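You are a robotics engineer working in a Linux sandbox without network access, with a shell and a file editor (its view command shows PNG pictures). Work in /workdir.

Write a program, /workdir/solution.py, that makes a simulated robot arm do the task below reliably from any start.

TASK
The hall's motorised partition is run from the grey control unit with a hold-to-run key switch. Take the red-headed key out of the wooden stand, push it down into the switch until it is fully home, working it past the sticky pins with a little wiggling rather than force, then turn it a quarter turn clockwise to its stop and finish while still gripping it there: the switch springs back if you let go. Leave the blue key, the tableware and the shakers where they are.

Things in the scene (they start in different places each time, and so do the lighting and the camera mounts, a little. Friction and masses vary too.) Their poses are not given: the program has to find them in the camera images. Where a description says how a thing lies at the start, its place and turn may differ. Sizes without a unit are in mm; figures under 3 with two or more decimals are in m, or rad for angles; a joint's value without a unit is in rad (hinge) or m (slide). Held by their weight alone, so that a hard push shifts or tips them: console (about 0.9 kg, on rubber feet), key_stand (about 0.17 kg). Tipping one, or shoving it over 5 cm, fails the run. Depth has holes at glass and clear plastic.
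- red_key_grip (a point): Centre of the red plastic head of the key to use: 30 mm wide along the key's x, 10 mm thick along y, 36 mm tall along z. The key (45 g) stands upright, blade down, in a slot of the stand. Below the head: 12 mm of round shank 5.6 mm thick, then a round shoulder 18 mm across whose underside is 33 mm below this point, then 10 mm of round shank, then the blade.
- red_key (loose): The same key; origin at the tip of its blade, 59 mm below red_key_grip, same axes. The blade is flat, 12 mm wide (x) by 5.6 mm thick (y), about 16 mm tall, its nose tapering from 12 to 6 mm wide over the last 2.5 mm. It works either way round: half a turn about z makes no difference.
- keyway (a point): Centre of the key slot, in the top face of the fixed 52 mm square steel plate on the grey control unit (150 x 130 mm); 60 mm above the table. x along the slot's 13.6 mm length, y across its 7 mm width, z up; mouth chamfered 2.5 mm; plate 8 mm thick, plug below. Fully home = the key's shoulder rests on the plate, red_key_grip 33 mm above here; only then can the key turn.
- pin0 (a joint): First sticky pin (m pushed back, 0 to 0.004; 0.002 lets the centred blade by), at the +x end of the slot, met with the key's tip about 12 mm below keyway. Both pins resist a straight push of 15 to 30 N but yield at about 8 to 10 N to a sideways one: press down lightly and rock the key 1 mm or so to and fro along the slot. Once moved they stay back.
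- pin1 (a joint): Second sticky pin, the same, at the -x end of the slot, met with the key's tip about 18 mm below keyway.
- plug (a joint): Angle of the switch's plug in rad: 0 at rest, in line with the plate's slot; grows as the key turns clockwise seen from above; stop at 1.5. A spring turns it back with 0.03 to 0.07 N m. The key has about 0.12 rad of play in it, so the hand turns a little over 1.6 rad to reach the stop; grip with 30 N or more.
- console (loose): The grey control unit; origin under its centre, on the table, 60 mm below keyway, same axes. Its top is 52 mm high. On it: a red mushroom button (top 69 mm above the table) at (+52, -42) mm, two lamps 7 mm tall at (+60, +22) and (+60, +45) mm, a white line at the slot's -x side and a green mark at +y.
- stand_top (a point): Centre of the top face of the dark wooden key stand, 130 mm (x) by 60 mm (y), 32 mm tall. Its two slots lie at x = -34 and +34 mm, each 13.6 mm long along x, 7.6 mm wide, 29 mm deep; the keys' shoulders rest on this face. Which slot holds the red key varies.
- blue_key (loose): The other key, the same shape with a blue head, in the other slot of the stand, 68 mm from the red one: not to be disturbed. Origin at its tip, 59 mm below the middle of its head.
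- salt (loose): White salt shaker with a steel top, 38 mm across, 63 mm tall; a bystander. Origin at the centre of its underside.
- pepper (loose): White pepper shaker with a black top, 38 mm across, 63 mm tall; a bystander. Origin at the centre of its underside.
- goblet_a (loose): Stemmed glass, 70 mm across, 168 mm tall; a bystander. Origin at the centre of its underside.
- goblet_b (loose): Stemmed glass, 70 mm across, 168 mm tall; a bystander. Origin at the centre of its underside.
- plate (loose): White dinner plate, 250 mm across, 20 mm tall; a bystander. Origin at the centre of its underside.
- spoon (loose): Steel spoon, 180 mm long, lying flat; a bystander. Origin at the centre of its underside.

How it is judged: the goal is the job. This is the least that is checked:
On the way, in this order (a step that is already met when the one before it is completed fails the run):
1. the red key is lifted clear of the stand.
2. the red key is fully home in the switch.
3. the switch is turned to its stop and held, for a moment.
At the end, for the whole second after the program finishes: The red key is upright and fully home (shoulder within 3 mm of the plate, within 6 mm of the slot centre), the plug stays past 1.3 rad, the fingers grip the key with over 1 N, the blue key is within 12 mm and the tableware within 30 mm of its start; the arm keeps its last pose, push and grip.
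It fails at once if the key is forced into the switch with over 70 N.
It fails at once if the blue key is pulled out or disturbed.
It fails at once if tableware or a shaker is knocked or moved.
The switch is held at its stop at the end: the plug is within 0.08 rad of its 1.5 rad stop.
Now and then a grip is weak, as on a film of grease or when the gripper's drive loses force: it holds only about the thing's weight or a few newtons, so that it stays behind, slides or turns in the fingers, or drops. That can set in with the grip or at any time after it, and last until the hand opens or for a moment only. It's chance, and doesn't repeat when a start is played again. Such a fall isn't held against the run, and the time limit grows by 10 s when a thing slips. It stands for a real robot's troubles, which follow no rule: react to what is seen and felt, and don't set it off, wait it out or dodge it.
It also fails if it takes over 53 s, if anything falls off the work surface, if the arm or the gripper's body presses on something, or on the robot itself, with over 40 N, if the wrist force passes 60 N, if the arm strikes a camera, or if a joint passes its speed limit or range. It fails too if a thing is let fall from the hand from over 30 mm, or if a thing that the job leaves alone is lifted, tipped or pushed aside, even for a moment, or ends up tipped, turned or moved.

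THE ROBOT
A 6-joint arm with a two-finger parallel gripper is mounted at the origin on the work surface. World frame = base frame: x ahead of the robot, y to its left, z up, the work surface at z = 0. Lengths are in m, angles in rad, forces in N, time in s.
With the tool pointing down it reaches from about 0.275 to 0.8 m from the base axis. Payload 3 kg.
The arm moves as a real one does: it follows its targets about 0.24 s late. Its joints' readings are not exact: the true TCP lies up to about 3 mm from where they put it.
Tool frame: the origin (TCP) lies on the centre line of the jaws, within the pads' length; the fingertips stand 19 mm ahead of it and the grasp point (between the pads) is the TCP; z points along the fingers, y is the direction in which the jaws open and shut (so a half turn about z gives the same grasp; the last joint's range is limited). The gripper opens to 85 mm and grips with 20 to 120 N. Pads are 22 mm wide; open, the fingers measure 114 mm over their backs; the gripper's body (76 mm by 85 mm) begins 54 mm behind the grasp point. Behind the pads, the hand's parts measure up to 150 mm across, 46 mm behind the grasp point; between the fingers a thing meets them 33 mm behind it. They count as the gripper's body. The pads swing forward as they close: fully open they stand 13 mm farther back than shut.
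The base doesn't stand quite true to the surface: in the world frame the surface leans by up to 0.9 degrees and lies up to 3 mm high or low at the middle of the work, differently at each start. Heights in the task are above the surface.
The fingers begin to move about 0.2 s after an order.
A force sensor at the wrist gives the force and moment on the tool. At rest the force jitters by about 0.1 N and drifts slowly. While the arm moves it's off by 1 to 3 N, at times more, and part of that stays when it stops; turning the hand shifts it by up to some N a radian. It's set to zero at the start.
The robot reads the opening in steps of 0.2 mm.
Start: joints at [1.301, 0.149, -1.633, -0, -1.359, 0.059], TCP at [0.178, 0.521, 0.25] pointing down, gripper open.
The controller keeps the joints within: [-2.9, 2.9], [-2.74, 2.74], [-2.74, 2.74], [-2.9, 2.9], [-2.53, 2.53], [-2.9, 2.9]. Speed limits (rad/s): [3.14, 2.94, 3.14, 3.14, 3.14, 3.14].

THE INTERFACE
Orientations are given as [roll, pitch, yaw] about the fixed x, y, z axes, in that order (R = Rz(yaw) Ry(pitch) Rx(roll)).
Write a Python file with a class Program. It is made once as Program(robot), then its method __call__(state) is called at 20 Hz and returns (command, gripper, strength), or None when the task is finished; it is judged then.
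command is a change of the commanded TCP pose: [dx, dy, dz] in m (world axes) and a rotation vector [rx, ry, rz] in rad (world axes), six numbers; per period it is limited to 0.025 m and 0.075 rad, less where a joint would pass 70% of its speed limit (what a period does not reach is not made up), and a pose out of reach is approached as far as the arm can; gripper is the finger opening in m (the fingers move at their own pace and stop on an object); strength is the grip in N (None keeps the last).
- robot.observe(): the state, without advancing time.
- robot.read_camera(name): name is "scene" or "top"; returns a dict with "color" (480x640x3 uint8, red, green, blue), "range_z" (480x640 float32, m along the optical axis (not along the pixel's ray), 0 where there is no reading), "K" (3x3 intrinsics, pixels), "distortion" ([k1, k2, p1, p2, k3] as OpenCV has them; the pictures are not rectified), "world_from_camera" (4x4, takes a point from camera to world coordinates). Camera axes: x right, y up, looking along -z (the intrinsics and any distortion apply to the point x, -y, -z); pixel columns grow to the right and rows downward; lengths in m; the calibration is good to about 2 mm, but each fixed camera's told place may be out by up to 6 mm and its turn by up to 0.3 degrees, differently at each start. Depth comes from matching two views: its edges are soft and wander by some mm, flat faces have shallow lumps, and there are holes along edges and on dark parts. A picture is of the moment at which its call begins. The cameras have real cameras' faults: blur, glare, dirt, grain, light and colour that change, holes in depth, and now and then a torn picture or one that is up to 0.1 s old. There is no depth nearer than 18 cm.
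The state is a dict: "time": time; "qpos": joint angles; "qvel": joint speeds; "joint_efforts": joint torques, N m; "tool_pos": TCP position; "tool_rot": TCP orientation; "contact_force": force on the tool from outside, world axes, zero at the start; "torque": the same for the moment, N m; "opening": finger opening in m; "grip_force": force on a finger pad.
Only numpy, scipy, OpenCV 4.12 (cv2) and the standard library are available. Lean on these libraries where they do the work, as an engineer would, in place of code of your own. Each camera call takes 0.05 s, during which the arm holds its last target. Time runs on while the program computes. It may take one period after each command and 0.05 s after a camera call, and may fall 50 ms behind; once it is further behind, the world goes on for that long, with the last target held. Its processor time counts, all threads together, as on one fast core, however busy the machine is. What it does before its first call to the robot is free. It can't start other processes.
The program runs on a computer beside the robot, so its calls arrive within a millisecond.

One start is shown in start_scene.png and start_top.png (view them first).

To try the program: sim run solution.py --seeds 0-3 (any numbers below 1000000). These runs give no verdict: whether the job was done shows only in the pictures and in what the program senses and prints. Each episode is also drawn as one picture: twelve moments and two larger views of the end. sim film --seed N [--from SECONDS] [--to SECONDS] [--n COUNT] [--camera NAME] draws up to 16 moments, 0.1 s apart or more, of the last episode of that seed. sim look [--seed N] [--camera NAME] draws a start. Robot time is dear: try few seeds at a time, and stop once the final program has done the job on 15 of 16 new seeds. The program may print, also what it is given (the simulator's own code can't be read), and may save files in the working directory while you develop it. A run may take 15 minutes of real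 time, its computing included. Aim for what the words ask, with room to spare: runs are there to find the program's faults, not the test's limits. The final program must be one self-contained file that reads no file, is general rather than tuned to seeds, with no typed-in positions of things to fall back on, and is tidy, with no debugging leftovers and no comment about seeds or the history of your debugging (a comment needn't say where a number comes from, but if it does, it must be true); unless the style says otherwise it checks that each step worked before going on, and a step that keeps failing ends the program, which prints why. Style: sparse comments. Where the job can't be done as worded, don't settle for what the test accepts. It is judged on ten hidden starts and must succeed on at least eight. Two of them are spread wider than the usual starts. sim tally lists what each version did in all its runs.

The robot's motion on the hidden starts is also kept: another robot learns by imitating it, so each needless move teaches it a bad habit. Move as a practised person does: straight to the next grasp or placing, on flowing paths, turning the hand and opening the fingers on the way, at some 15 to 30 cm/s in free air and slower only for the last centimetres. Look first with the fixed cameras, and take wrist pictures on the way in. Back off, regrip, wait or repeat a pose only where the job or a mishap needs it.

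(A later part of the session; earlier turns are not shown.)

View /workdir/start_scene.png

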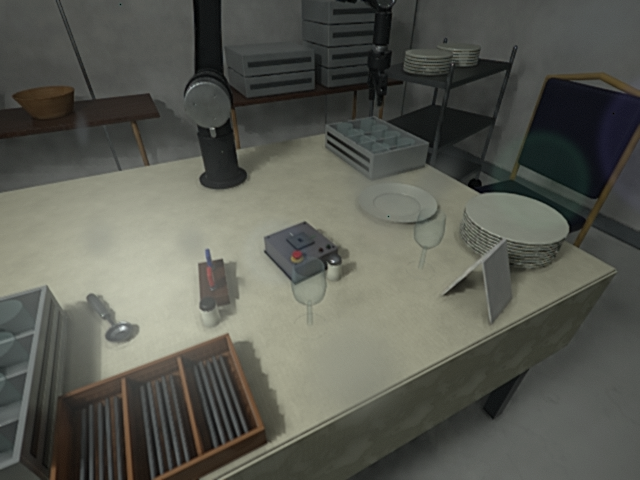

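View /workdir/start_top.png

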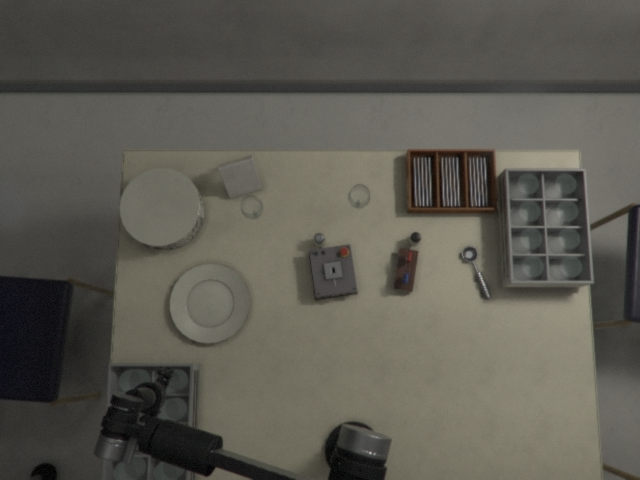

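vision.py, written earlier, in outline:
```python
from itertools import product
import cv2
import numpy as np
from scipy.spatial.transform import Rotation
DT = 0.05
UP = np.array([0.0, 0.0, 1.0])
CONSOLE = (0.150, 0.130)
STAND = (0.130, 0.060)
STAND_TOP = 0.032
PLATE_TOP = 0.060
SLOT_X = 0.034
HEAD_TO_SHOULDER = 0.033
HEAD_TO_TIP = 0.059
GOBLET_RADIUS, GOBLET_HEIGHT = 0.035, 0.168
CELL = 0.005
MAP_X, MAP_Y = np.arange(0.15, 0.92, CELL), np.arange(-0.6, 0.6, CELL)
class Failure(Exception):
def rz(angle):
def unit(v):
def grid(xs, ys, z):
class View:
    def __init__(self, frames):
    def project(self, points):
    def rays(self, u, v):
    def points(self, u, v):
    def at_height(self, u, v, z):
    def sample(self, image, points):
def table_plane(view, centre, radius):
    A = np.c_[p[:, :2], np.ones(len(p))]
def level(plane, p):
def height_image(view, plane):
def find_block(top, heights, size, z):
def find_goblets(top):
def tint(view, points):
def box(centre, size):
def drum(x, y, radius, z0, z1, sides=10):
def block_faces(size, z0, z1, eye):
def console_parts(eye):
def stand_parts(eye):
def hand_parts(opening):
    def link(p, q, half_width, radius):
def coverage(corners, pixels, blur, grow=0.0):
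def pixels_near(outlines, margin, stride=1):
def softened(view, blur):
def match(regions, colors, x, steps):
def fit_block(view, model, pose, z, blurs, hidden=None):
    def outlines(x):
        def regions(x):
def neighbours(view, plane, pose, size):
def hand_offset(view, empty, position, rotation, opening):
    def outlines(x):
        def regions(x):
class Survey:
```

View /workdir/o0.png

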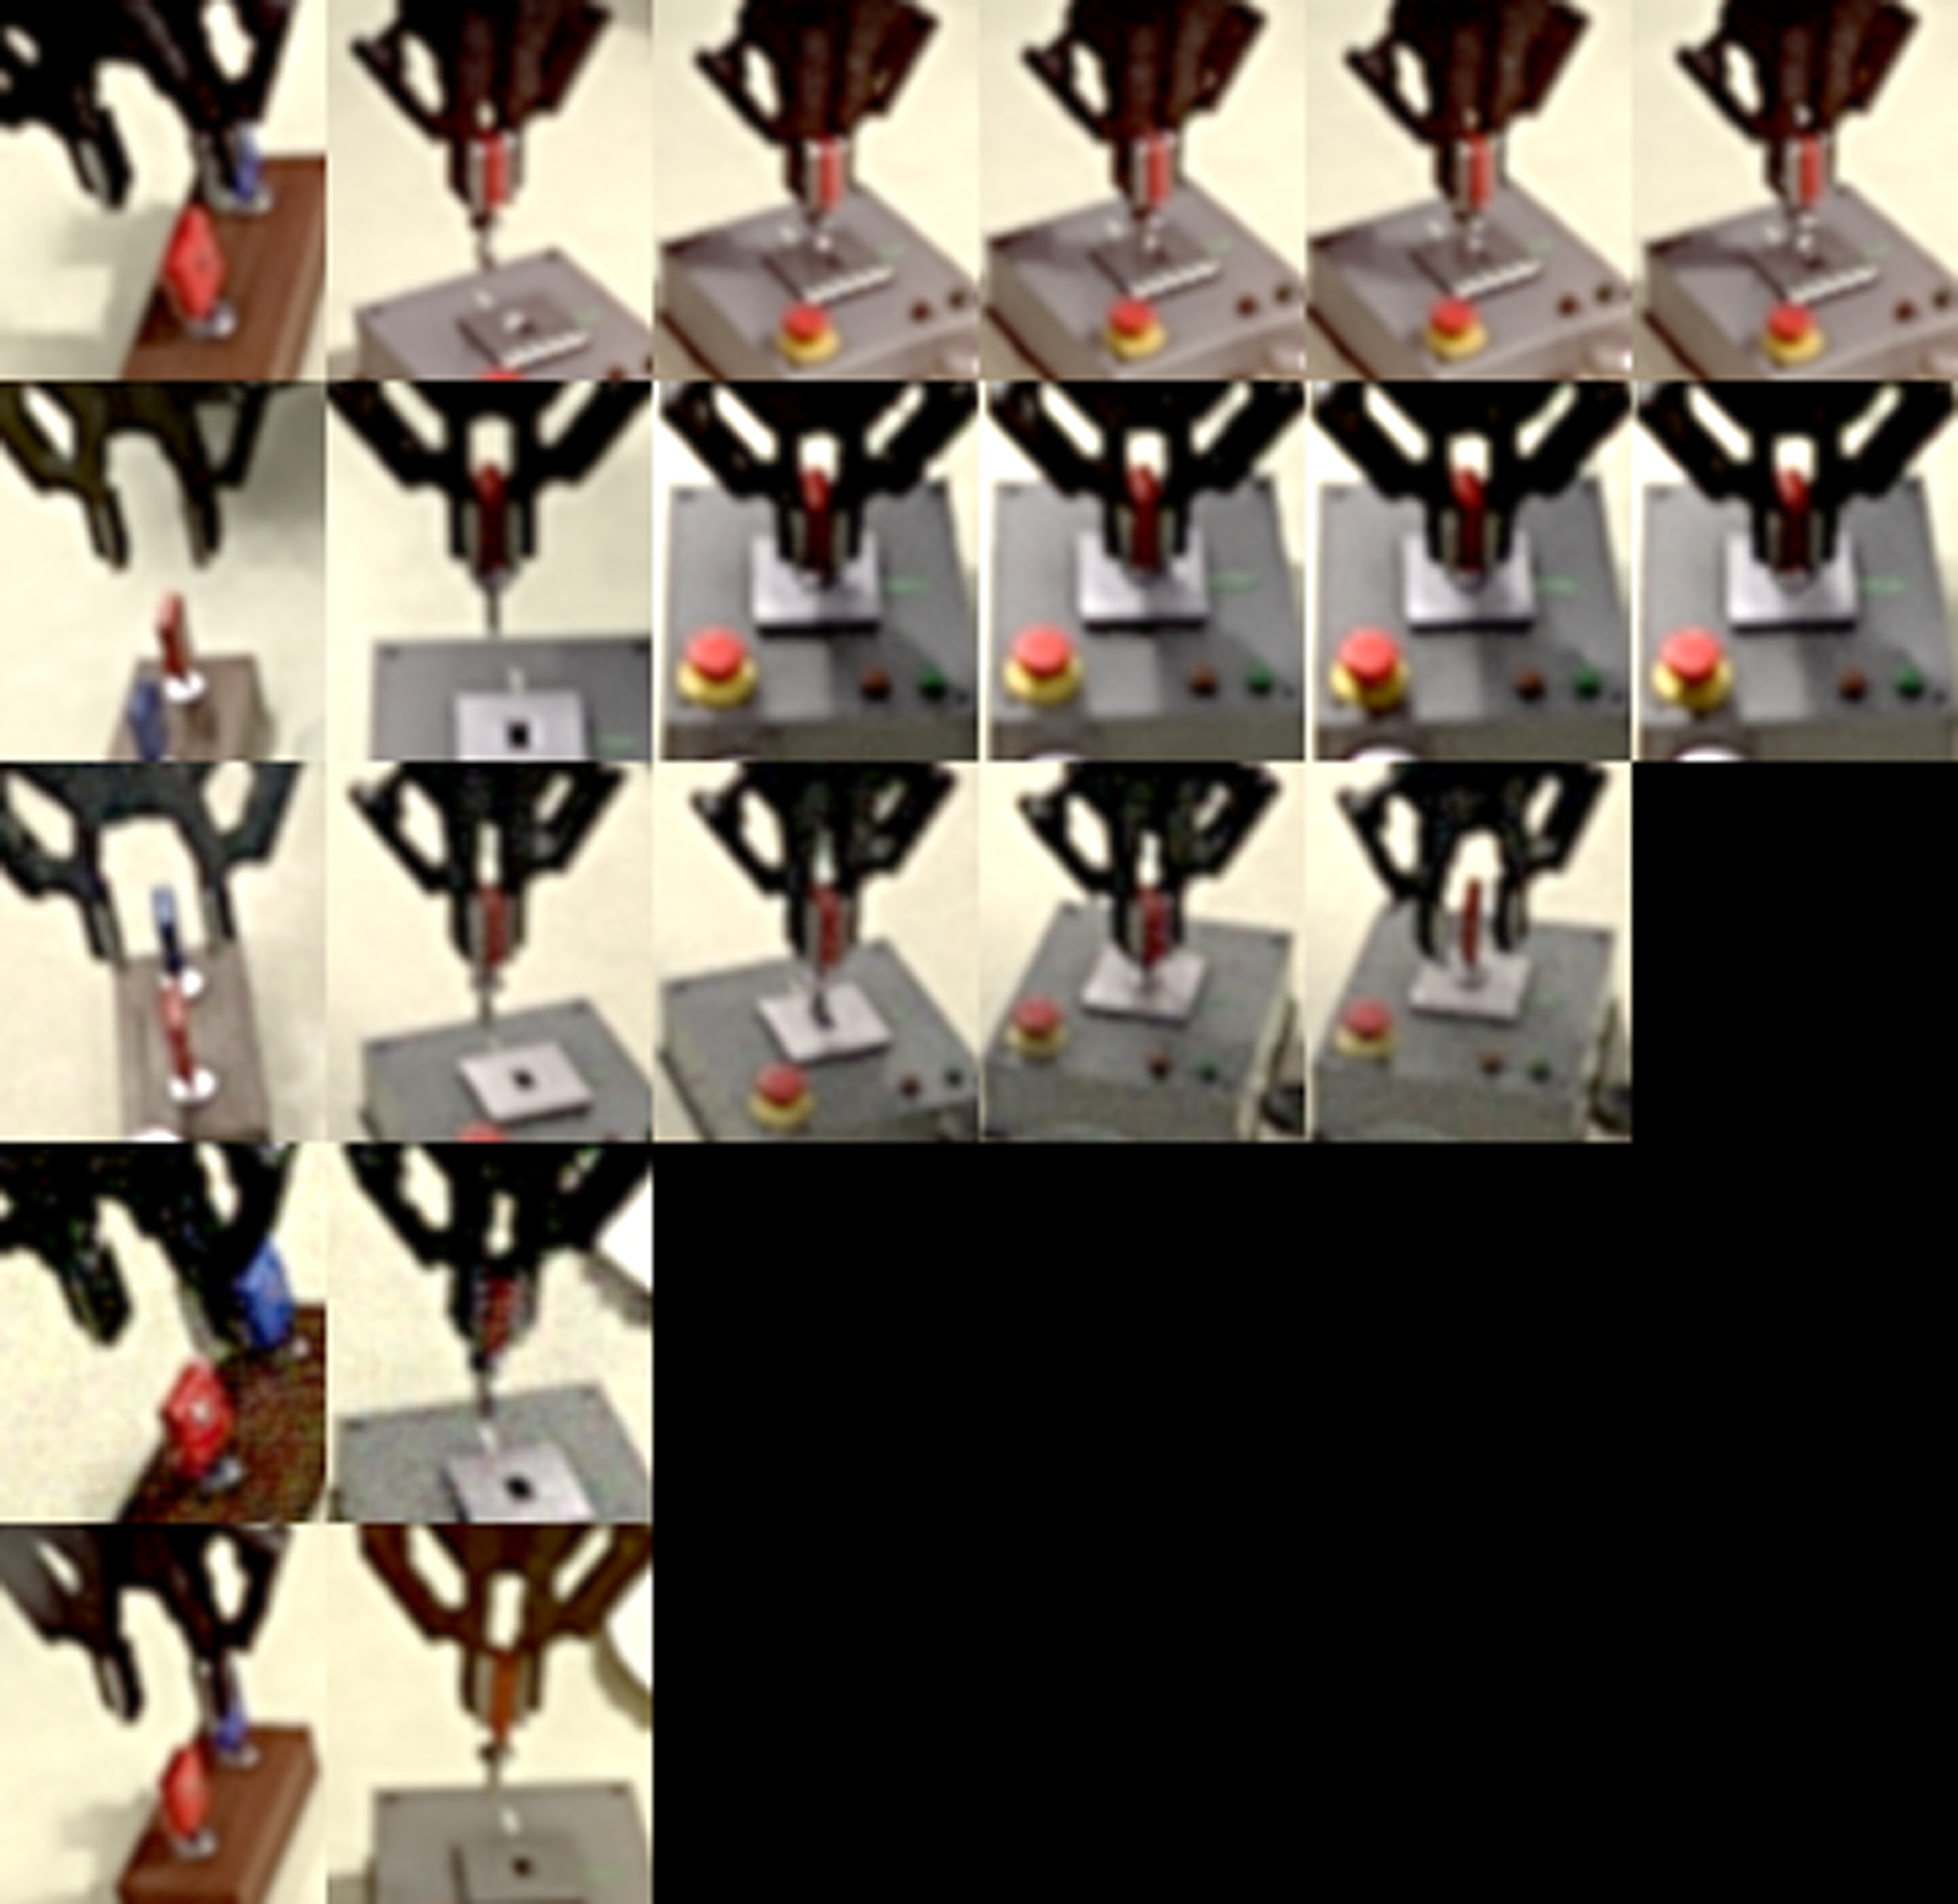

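```bash
cd /workdir; cat > v9.py <<'E'
from vision import *
import pickle,glob,sys
np.set_printoptions(precision=1,suppress=True,linewidth=200)
def rot(st):return Rotation.from_euler('xyz',st['tool_rot']).as_matrix()
for f in sorted(glob.glob('d4/*')):
    D,log,(key,way,ky,wy,off)=pickle.load(open(f,'rb'));e=View([d[2] for d in D[3:6]]);print(f,off*1e3,wy)
    for n,st,fr in D[7:11]:
        o,s=hand_offset(View([fr]),e,st['tool_pos'],rot(st),st['opening']);sight=unit(way-e.eye)
        d=o-off;print('   ',d@rz(wy)*1e3,'across',(d-sight*(d@sight))@rz(wy)*1e3,s,abs(st['qvel']).max().round(3))
for f in sorted(glob.glob('d3/*')):
    D,log,(key,way,ky,wy)=pickle.load(open(f,'rb'));e=View(D[0]['scene']);print(f)
    for d in D[1:]:
        st=d['st'];print([ (hand_offset(View([fr]),e,st['tool_pos'],rot(st),st['opening'])[0]@rz(wy)*1e3) for fr in d['scene']])
D,log,(key,way,ky,wy,off)=pickle.load(open('d4/429_136.pkl','rb'))
q0=[l[0]['qpos'] for l in log if l[0]['time']>6][0]
for st,p,tag,_ in log:
    if 6<st['time']<7: print(round(st['time'],2),(p-key)[2].round(4),(st['tool_pos']-key)@rz(ky)*1e3,(st['qpos']-q0)*1e3,st['joint_efforts'],(Rotation.from_matrix(rot(st))*Rotation.from_euler('xyz',[np.pi,0,ky]).inv()).as_rotvec()*1e3)
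print(q0)
E
python3 v9.py
```

```text
d4/429_136.pkl [ 1.6  2.  -1.5] 0.07588099728971275
    [-4.8 -4.1 -3.7] across [-1.9 -5.7 -1.6] 0.8832594 0.266
    [-3.  -2.1 -2.2] across [-1.1 -3.1 -0.7] 0.90753573 0.039
    [-2.9 -2.1 -1.9] across [-1.2 -3.  -0.6] 0.91742074 0.04
    [-1.6 -2.9 -1.2] across [-1.1 -3.2 -0.8] 0.919806 0.041
d4/495_168.pkl [3.5 0.8 1.5] -0.11994750668299504
    [-3.3 -5.9 -3.2] across [-1.3 -6.7 -1.8] 0.874531 0.217
    [-1.3 -2.4 -0.6] across [-0.9 -2.6 -0.2] 0.9115659 0.032
    [-3.3 -1.6 -1.9] across [-0.9 -2.5 -0.1] 0.87805414 0.229
    [-1.1 -2.6 -0.5] across [-0.8 -2.7 -0.3] 0.85643125 0.02
d4/587_70.pkl [0.  2.  2.4] -0.2689505183713286
    [-0.4 -0.6 -0.8] across [ 0.1 -0.7 -0.3] 0.8563537 0.537
d4/622_108.pkl [ 2.2 -0.7 -4.2] 0.4584959858599023
    [-1.4  0.5  0.2] across [-1.  -0.   0.7] 0.9053345 0.262
d4/622_179.pkl [-2.4  3.8 -3.6] -0.403742321163804
    [ 0.4 -1.4  1.1] across [-0.5 -1.2  0.4] 0.8502235 0.217
d4/663_206.pkl [-3.7 -0.5  5.3] -0.4953989273948383
    [ 0.1  0.4 -1. ] across [ 0.6  0.3 -0.6] 0.8527593 0.314
d4/666_128.pkl [ 3.8 -0.3  2.1] -0.2089197050127686
    [-3.  -2.  -2.1] across [-0.9 -2.8 -0.2] 0.8720817 0.157
d4/672_72.pkl [-2.6 -0.3  3.5] -0.41055252546888993
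    [-0.7  0.4 -0.6] across [-0.   0.4  0. ] 0.8050228 0.401
    [-0.7  0.7 -0.6] across [-0.   0.7  0.1] 0.8590434 0.019
    [-1.4  0.7 -1. ] across [-0.1  0.7  0.1] 0.8571573 0.018
    [-0.5  0.8 -0.4] across [-0.   0.8  0. ] 0.87084824 0.004
d3/0.62_0.11.pkl
[array([ 1.7, -1.7, -4.4]), array([ 1.9, -1.8, -4.3]), array([ 1.3, -1.4, -4.8])]
[array([ 0.1, -0.4, -4.5]), array([ 0.5, -1.1, -4. ]), array([ 0.1, -0.6, -4.5])]
[array([ 0.2, -0.6, -4.1]), array([ 0.1, -0.4, -4.2]), array([ 0.3, -0.8, -3.9])]
d3/0.67_0.21.pkl
[array([-2.7, -2.2,  5.3]), array([-2.8, -2.2,  5.2]), array([-2.1, -2. ,  5.7])]
[array([-2.4, -1.8,  4.6]), array([-2.5, -1.9,  4.4]), array([-1.9, -2. ,  5. ])]
[array([-3. , -1.8,  8. ]), array([-2.1, -2. ,  8.8]), array([-3. , -1.6,  7.4])]
6.02 0.0012 [0.3 0.3 1.3] [0. 0. 0. 0. 0. 0.] [-12.2 -13.    6.3  -1.7   2.5  -0.8] [-0.5 -1.6 -0.2]
6.07 0.0021 [0.3 0.3 1.3] [ 0.  0. -0.  0. -0. -0.] [-12.2 -13.4   6.4  -1.7   2.5  -0.8] [-0.5 -1.6 -0.2]
6.12 0.0032 [0.3 0.3 1.3] [ 0. -0.  0. -0. -0.  0.] [-12.2 -14.9   6.6  -1.7   2.3  -0.8] [-0.6 -1.6 -0.2]
6.17 0.0045 [0.3 0.3 1.3] [-0. -0.  0. -0. -0.  0.] [-12.2 -17.4   7.   -1.7   2.   -0.8] [-0.6 -1.6 -0.2]
6.22 0.006 [0.3 0.3 1.3] [-0. -0.  0. -0. -0.  0.] [-12.2 -21.1   7.6  -1.7   1.6  -0.8] [-0.6 -1.7 -0.2]
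6.27 0.0066 [0.3 0.3 1.3] [-0. -0.  0.  0. -0.  0.] [-12.2 -25.8   8.4  -1.7   0.9  -0.8] [-0.5 -1.7 -0.2]
6.32 0.0085 [0.3 0.3 1.3] [-0. -0.  0.  0. -0. -0.] [-12.2 -31.6   9.4  -1.7   0.1  -0.8] [-0.6 -1.7 -0.2]
6.37 0.0115 [0.3 0.3 1.3] [-0. -0.  0.  0. -0. -0.] [-12.2 -37.4  10.5  -1.7  -0.8  -0.8] [-0.5 -1.6 -0.2]
6.42 0.0158 [0.3 0.3 1.3] [-0.  0.  0.  0. -0. -0.] [-12.2 -43.6  11.7  -1.7  -1.8  -0.8] [-0.5 -1.6 -0.2]
6.47 0.0214 [0.3 0.3 1.3] [-0. -0.  0. -0. -0. -0.] [-12.2 -52.4  13.3  -1.7  -3.   -0.8] [-0.6 -1.6 -0.2]
6.52 0.0282 [-0.1  0.3  1.3] [-0.  -0.   0.  -0.  -1.4 -0. ] [-12.2 -64.2  15.8  -1.7  -3.3  -0.8] [-0.1 -0.4 -0.2]
6.57 0.0362 [-1.2  0.2  1.7] [-0.  -0.7 -0.1  0.  -5.4 -0. ] [-12.2 -75.   20.4  -1.7  -3.4  -0.8] [ 1.1  2.8 -0.2]
6.62 0.0454 [-2.7  0.1  3.6] [ -0.   -3.5  -0.1   0.  -12.3  -0. ] [-12.2 -78.6  27.4  -1.7  -3.1  -0.8] [ 2.5  6.8 -0.2]
6.67 0.0557 [-4.1  0.1  7.1] [  0.   -8.7  -0.    0.  -21.    0. ] [-12.2 -77.4  35.   -1.7  -2.9  -0.8] [ 3.7  9.9 -0.2]
6.72 0.0654 [-4.5  0.1 12.8] [ -0.  -15.9   2.    0.  -30.7  -0. ] [-12.3 -75.6  36.1  -1.8  -3.   -0.8] [ 3.9 10.4 -0.3]
6.77 0.0738 [-3.8  0.1 20.6] [ -0.  -24.5   6.4   0.1 -41.9   0. ] [-12.3 -73.5  34.7  -1.8  -3.   -0.9] [ 3.3  8.7 -0.3]
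6.82 0.081 [-2.6  0.2 29.8] [ -0.  -34.   12.6   0.1 -54.7  -0. ] [-12.3 -70.7  32.9  -1.8  -3.1  -0.9] [ 2.3  6.  -0.2]
6.87 0.087 [-1.5  0.2 39.7] [ -0.  -44.1  19.5   0.  -68.9  -0. ] [-12.2 -67.2  31.5  -1.9  -3.   -0.9] [ 1.3  3.3 -0.2]
6.92 0.0917 [-0.7  0.3 49.6] [ -0.  -54.1  26.5   0.  -83.6  -0. ] [-11.1 -65.2  29.7  -1.9  -2.7  -0.9] [ 0.5  1.2 -0.2]
6.97 0.0952 [-0.3  0.3 59.1] [ -0.  -63.9  32.7   0.  -97.9  -0. ] [ -8.  -65.3  27.6  -1.9  -2.5  -1. ] [-0.1 -0.4 -0.3]
[-0.3  0.6 -1.4  0.  -1.1  0.1]
```

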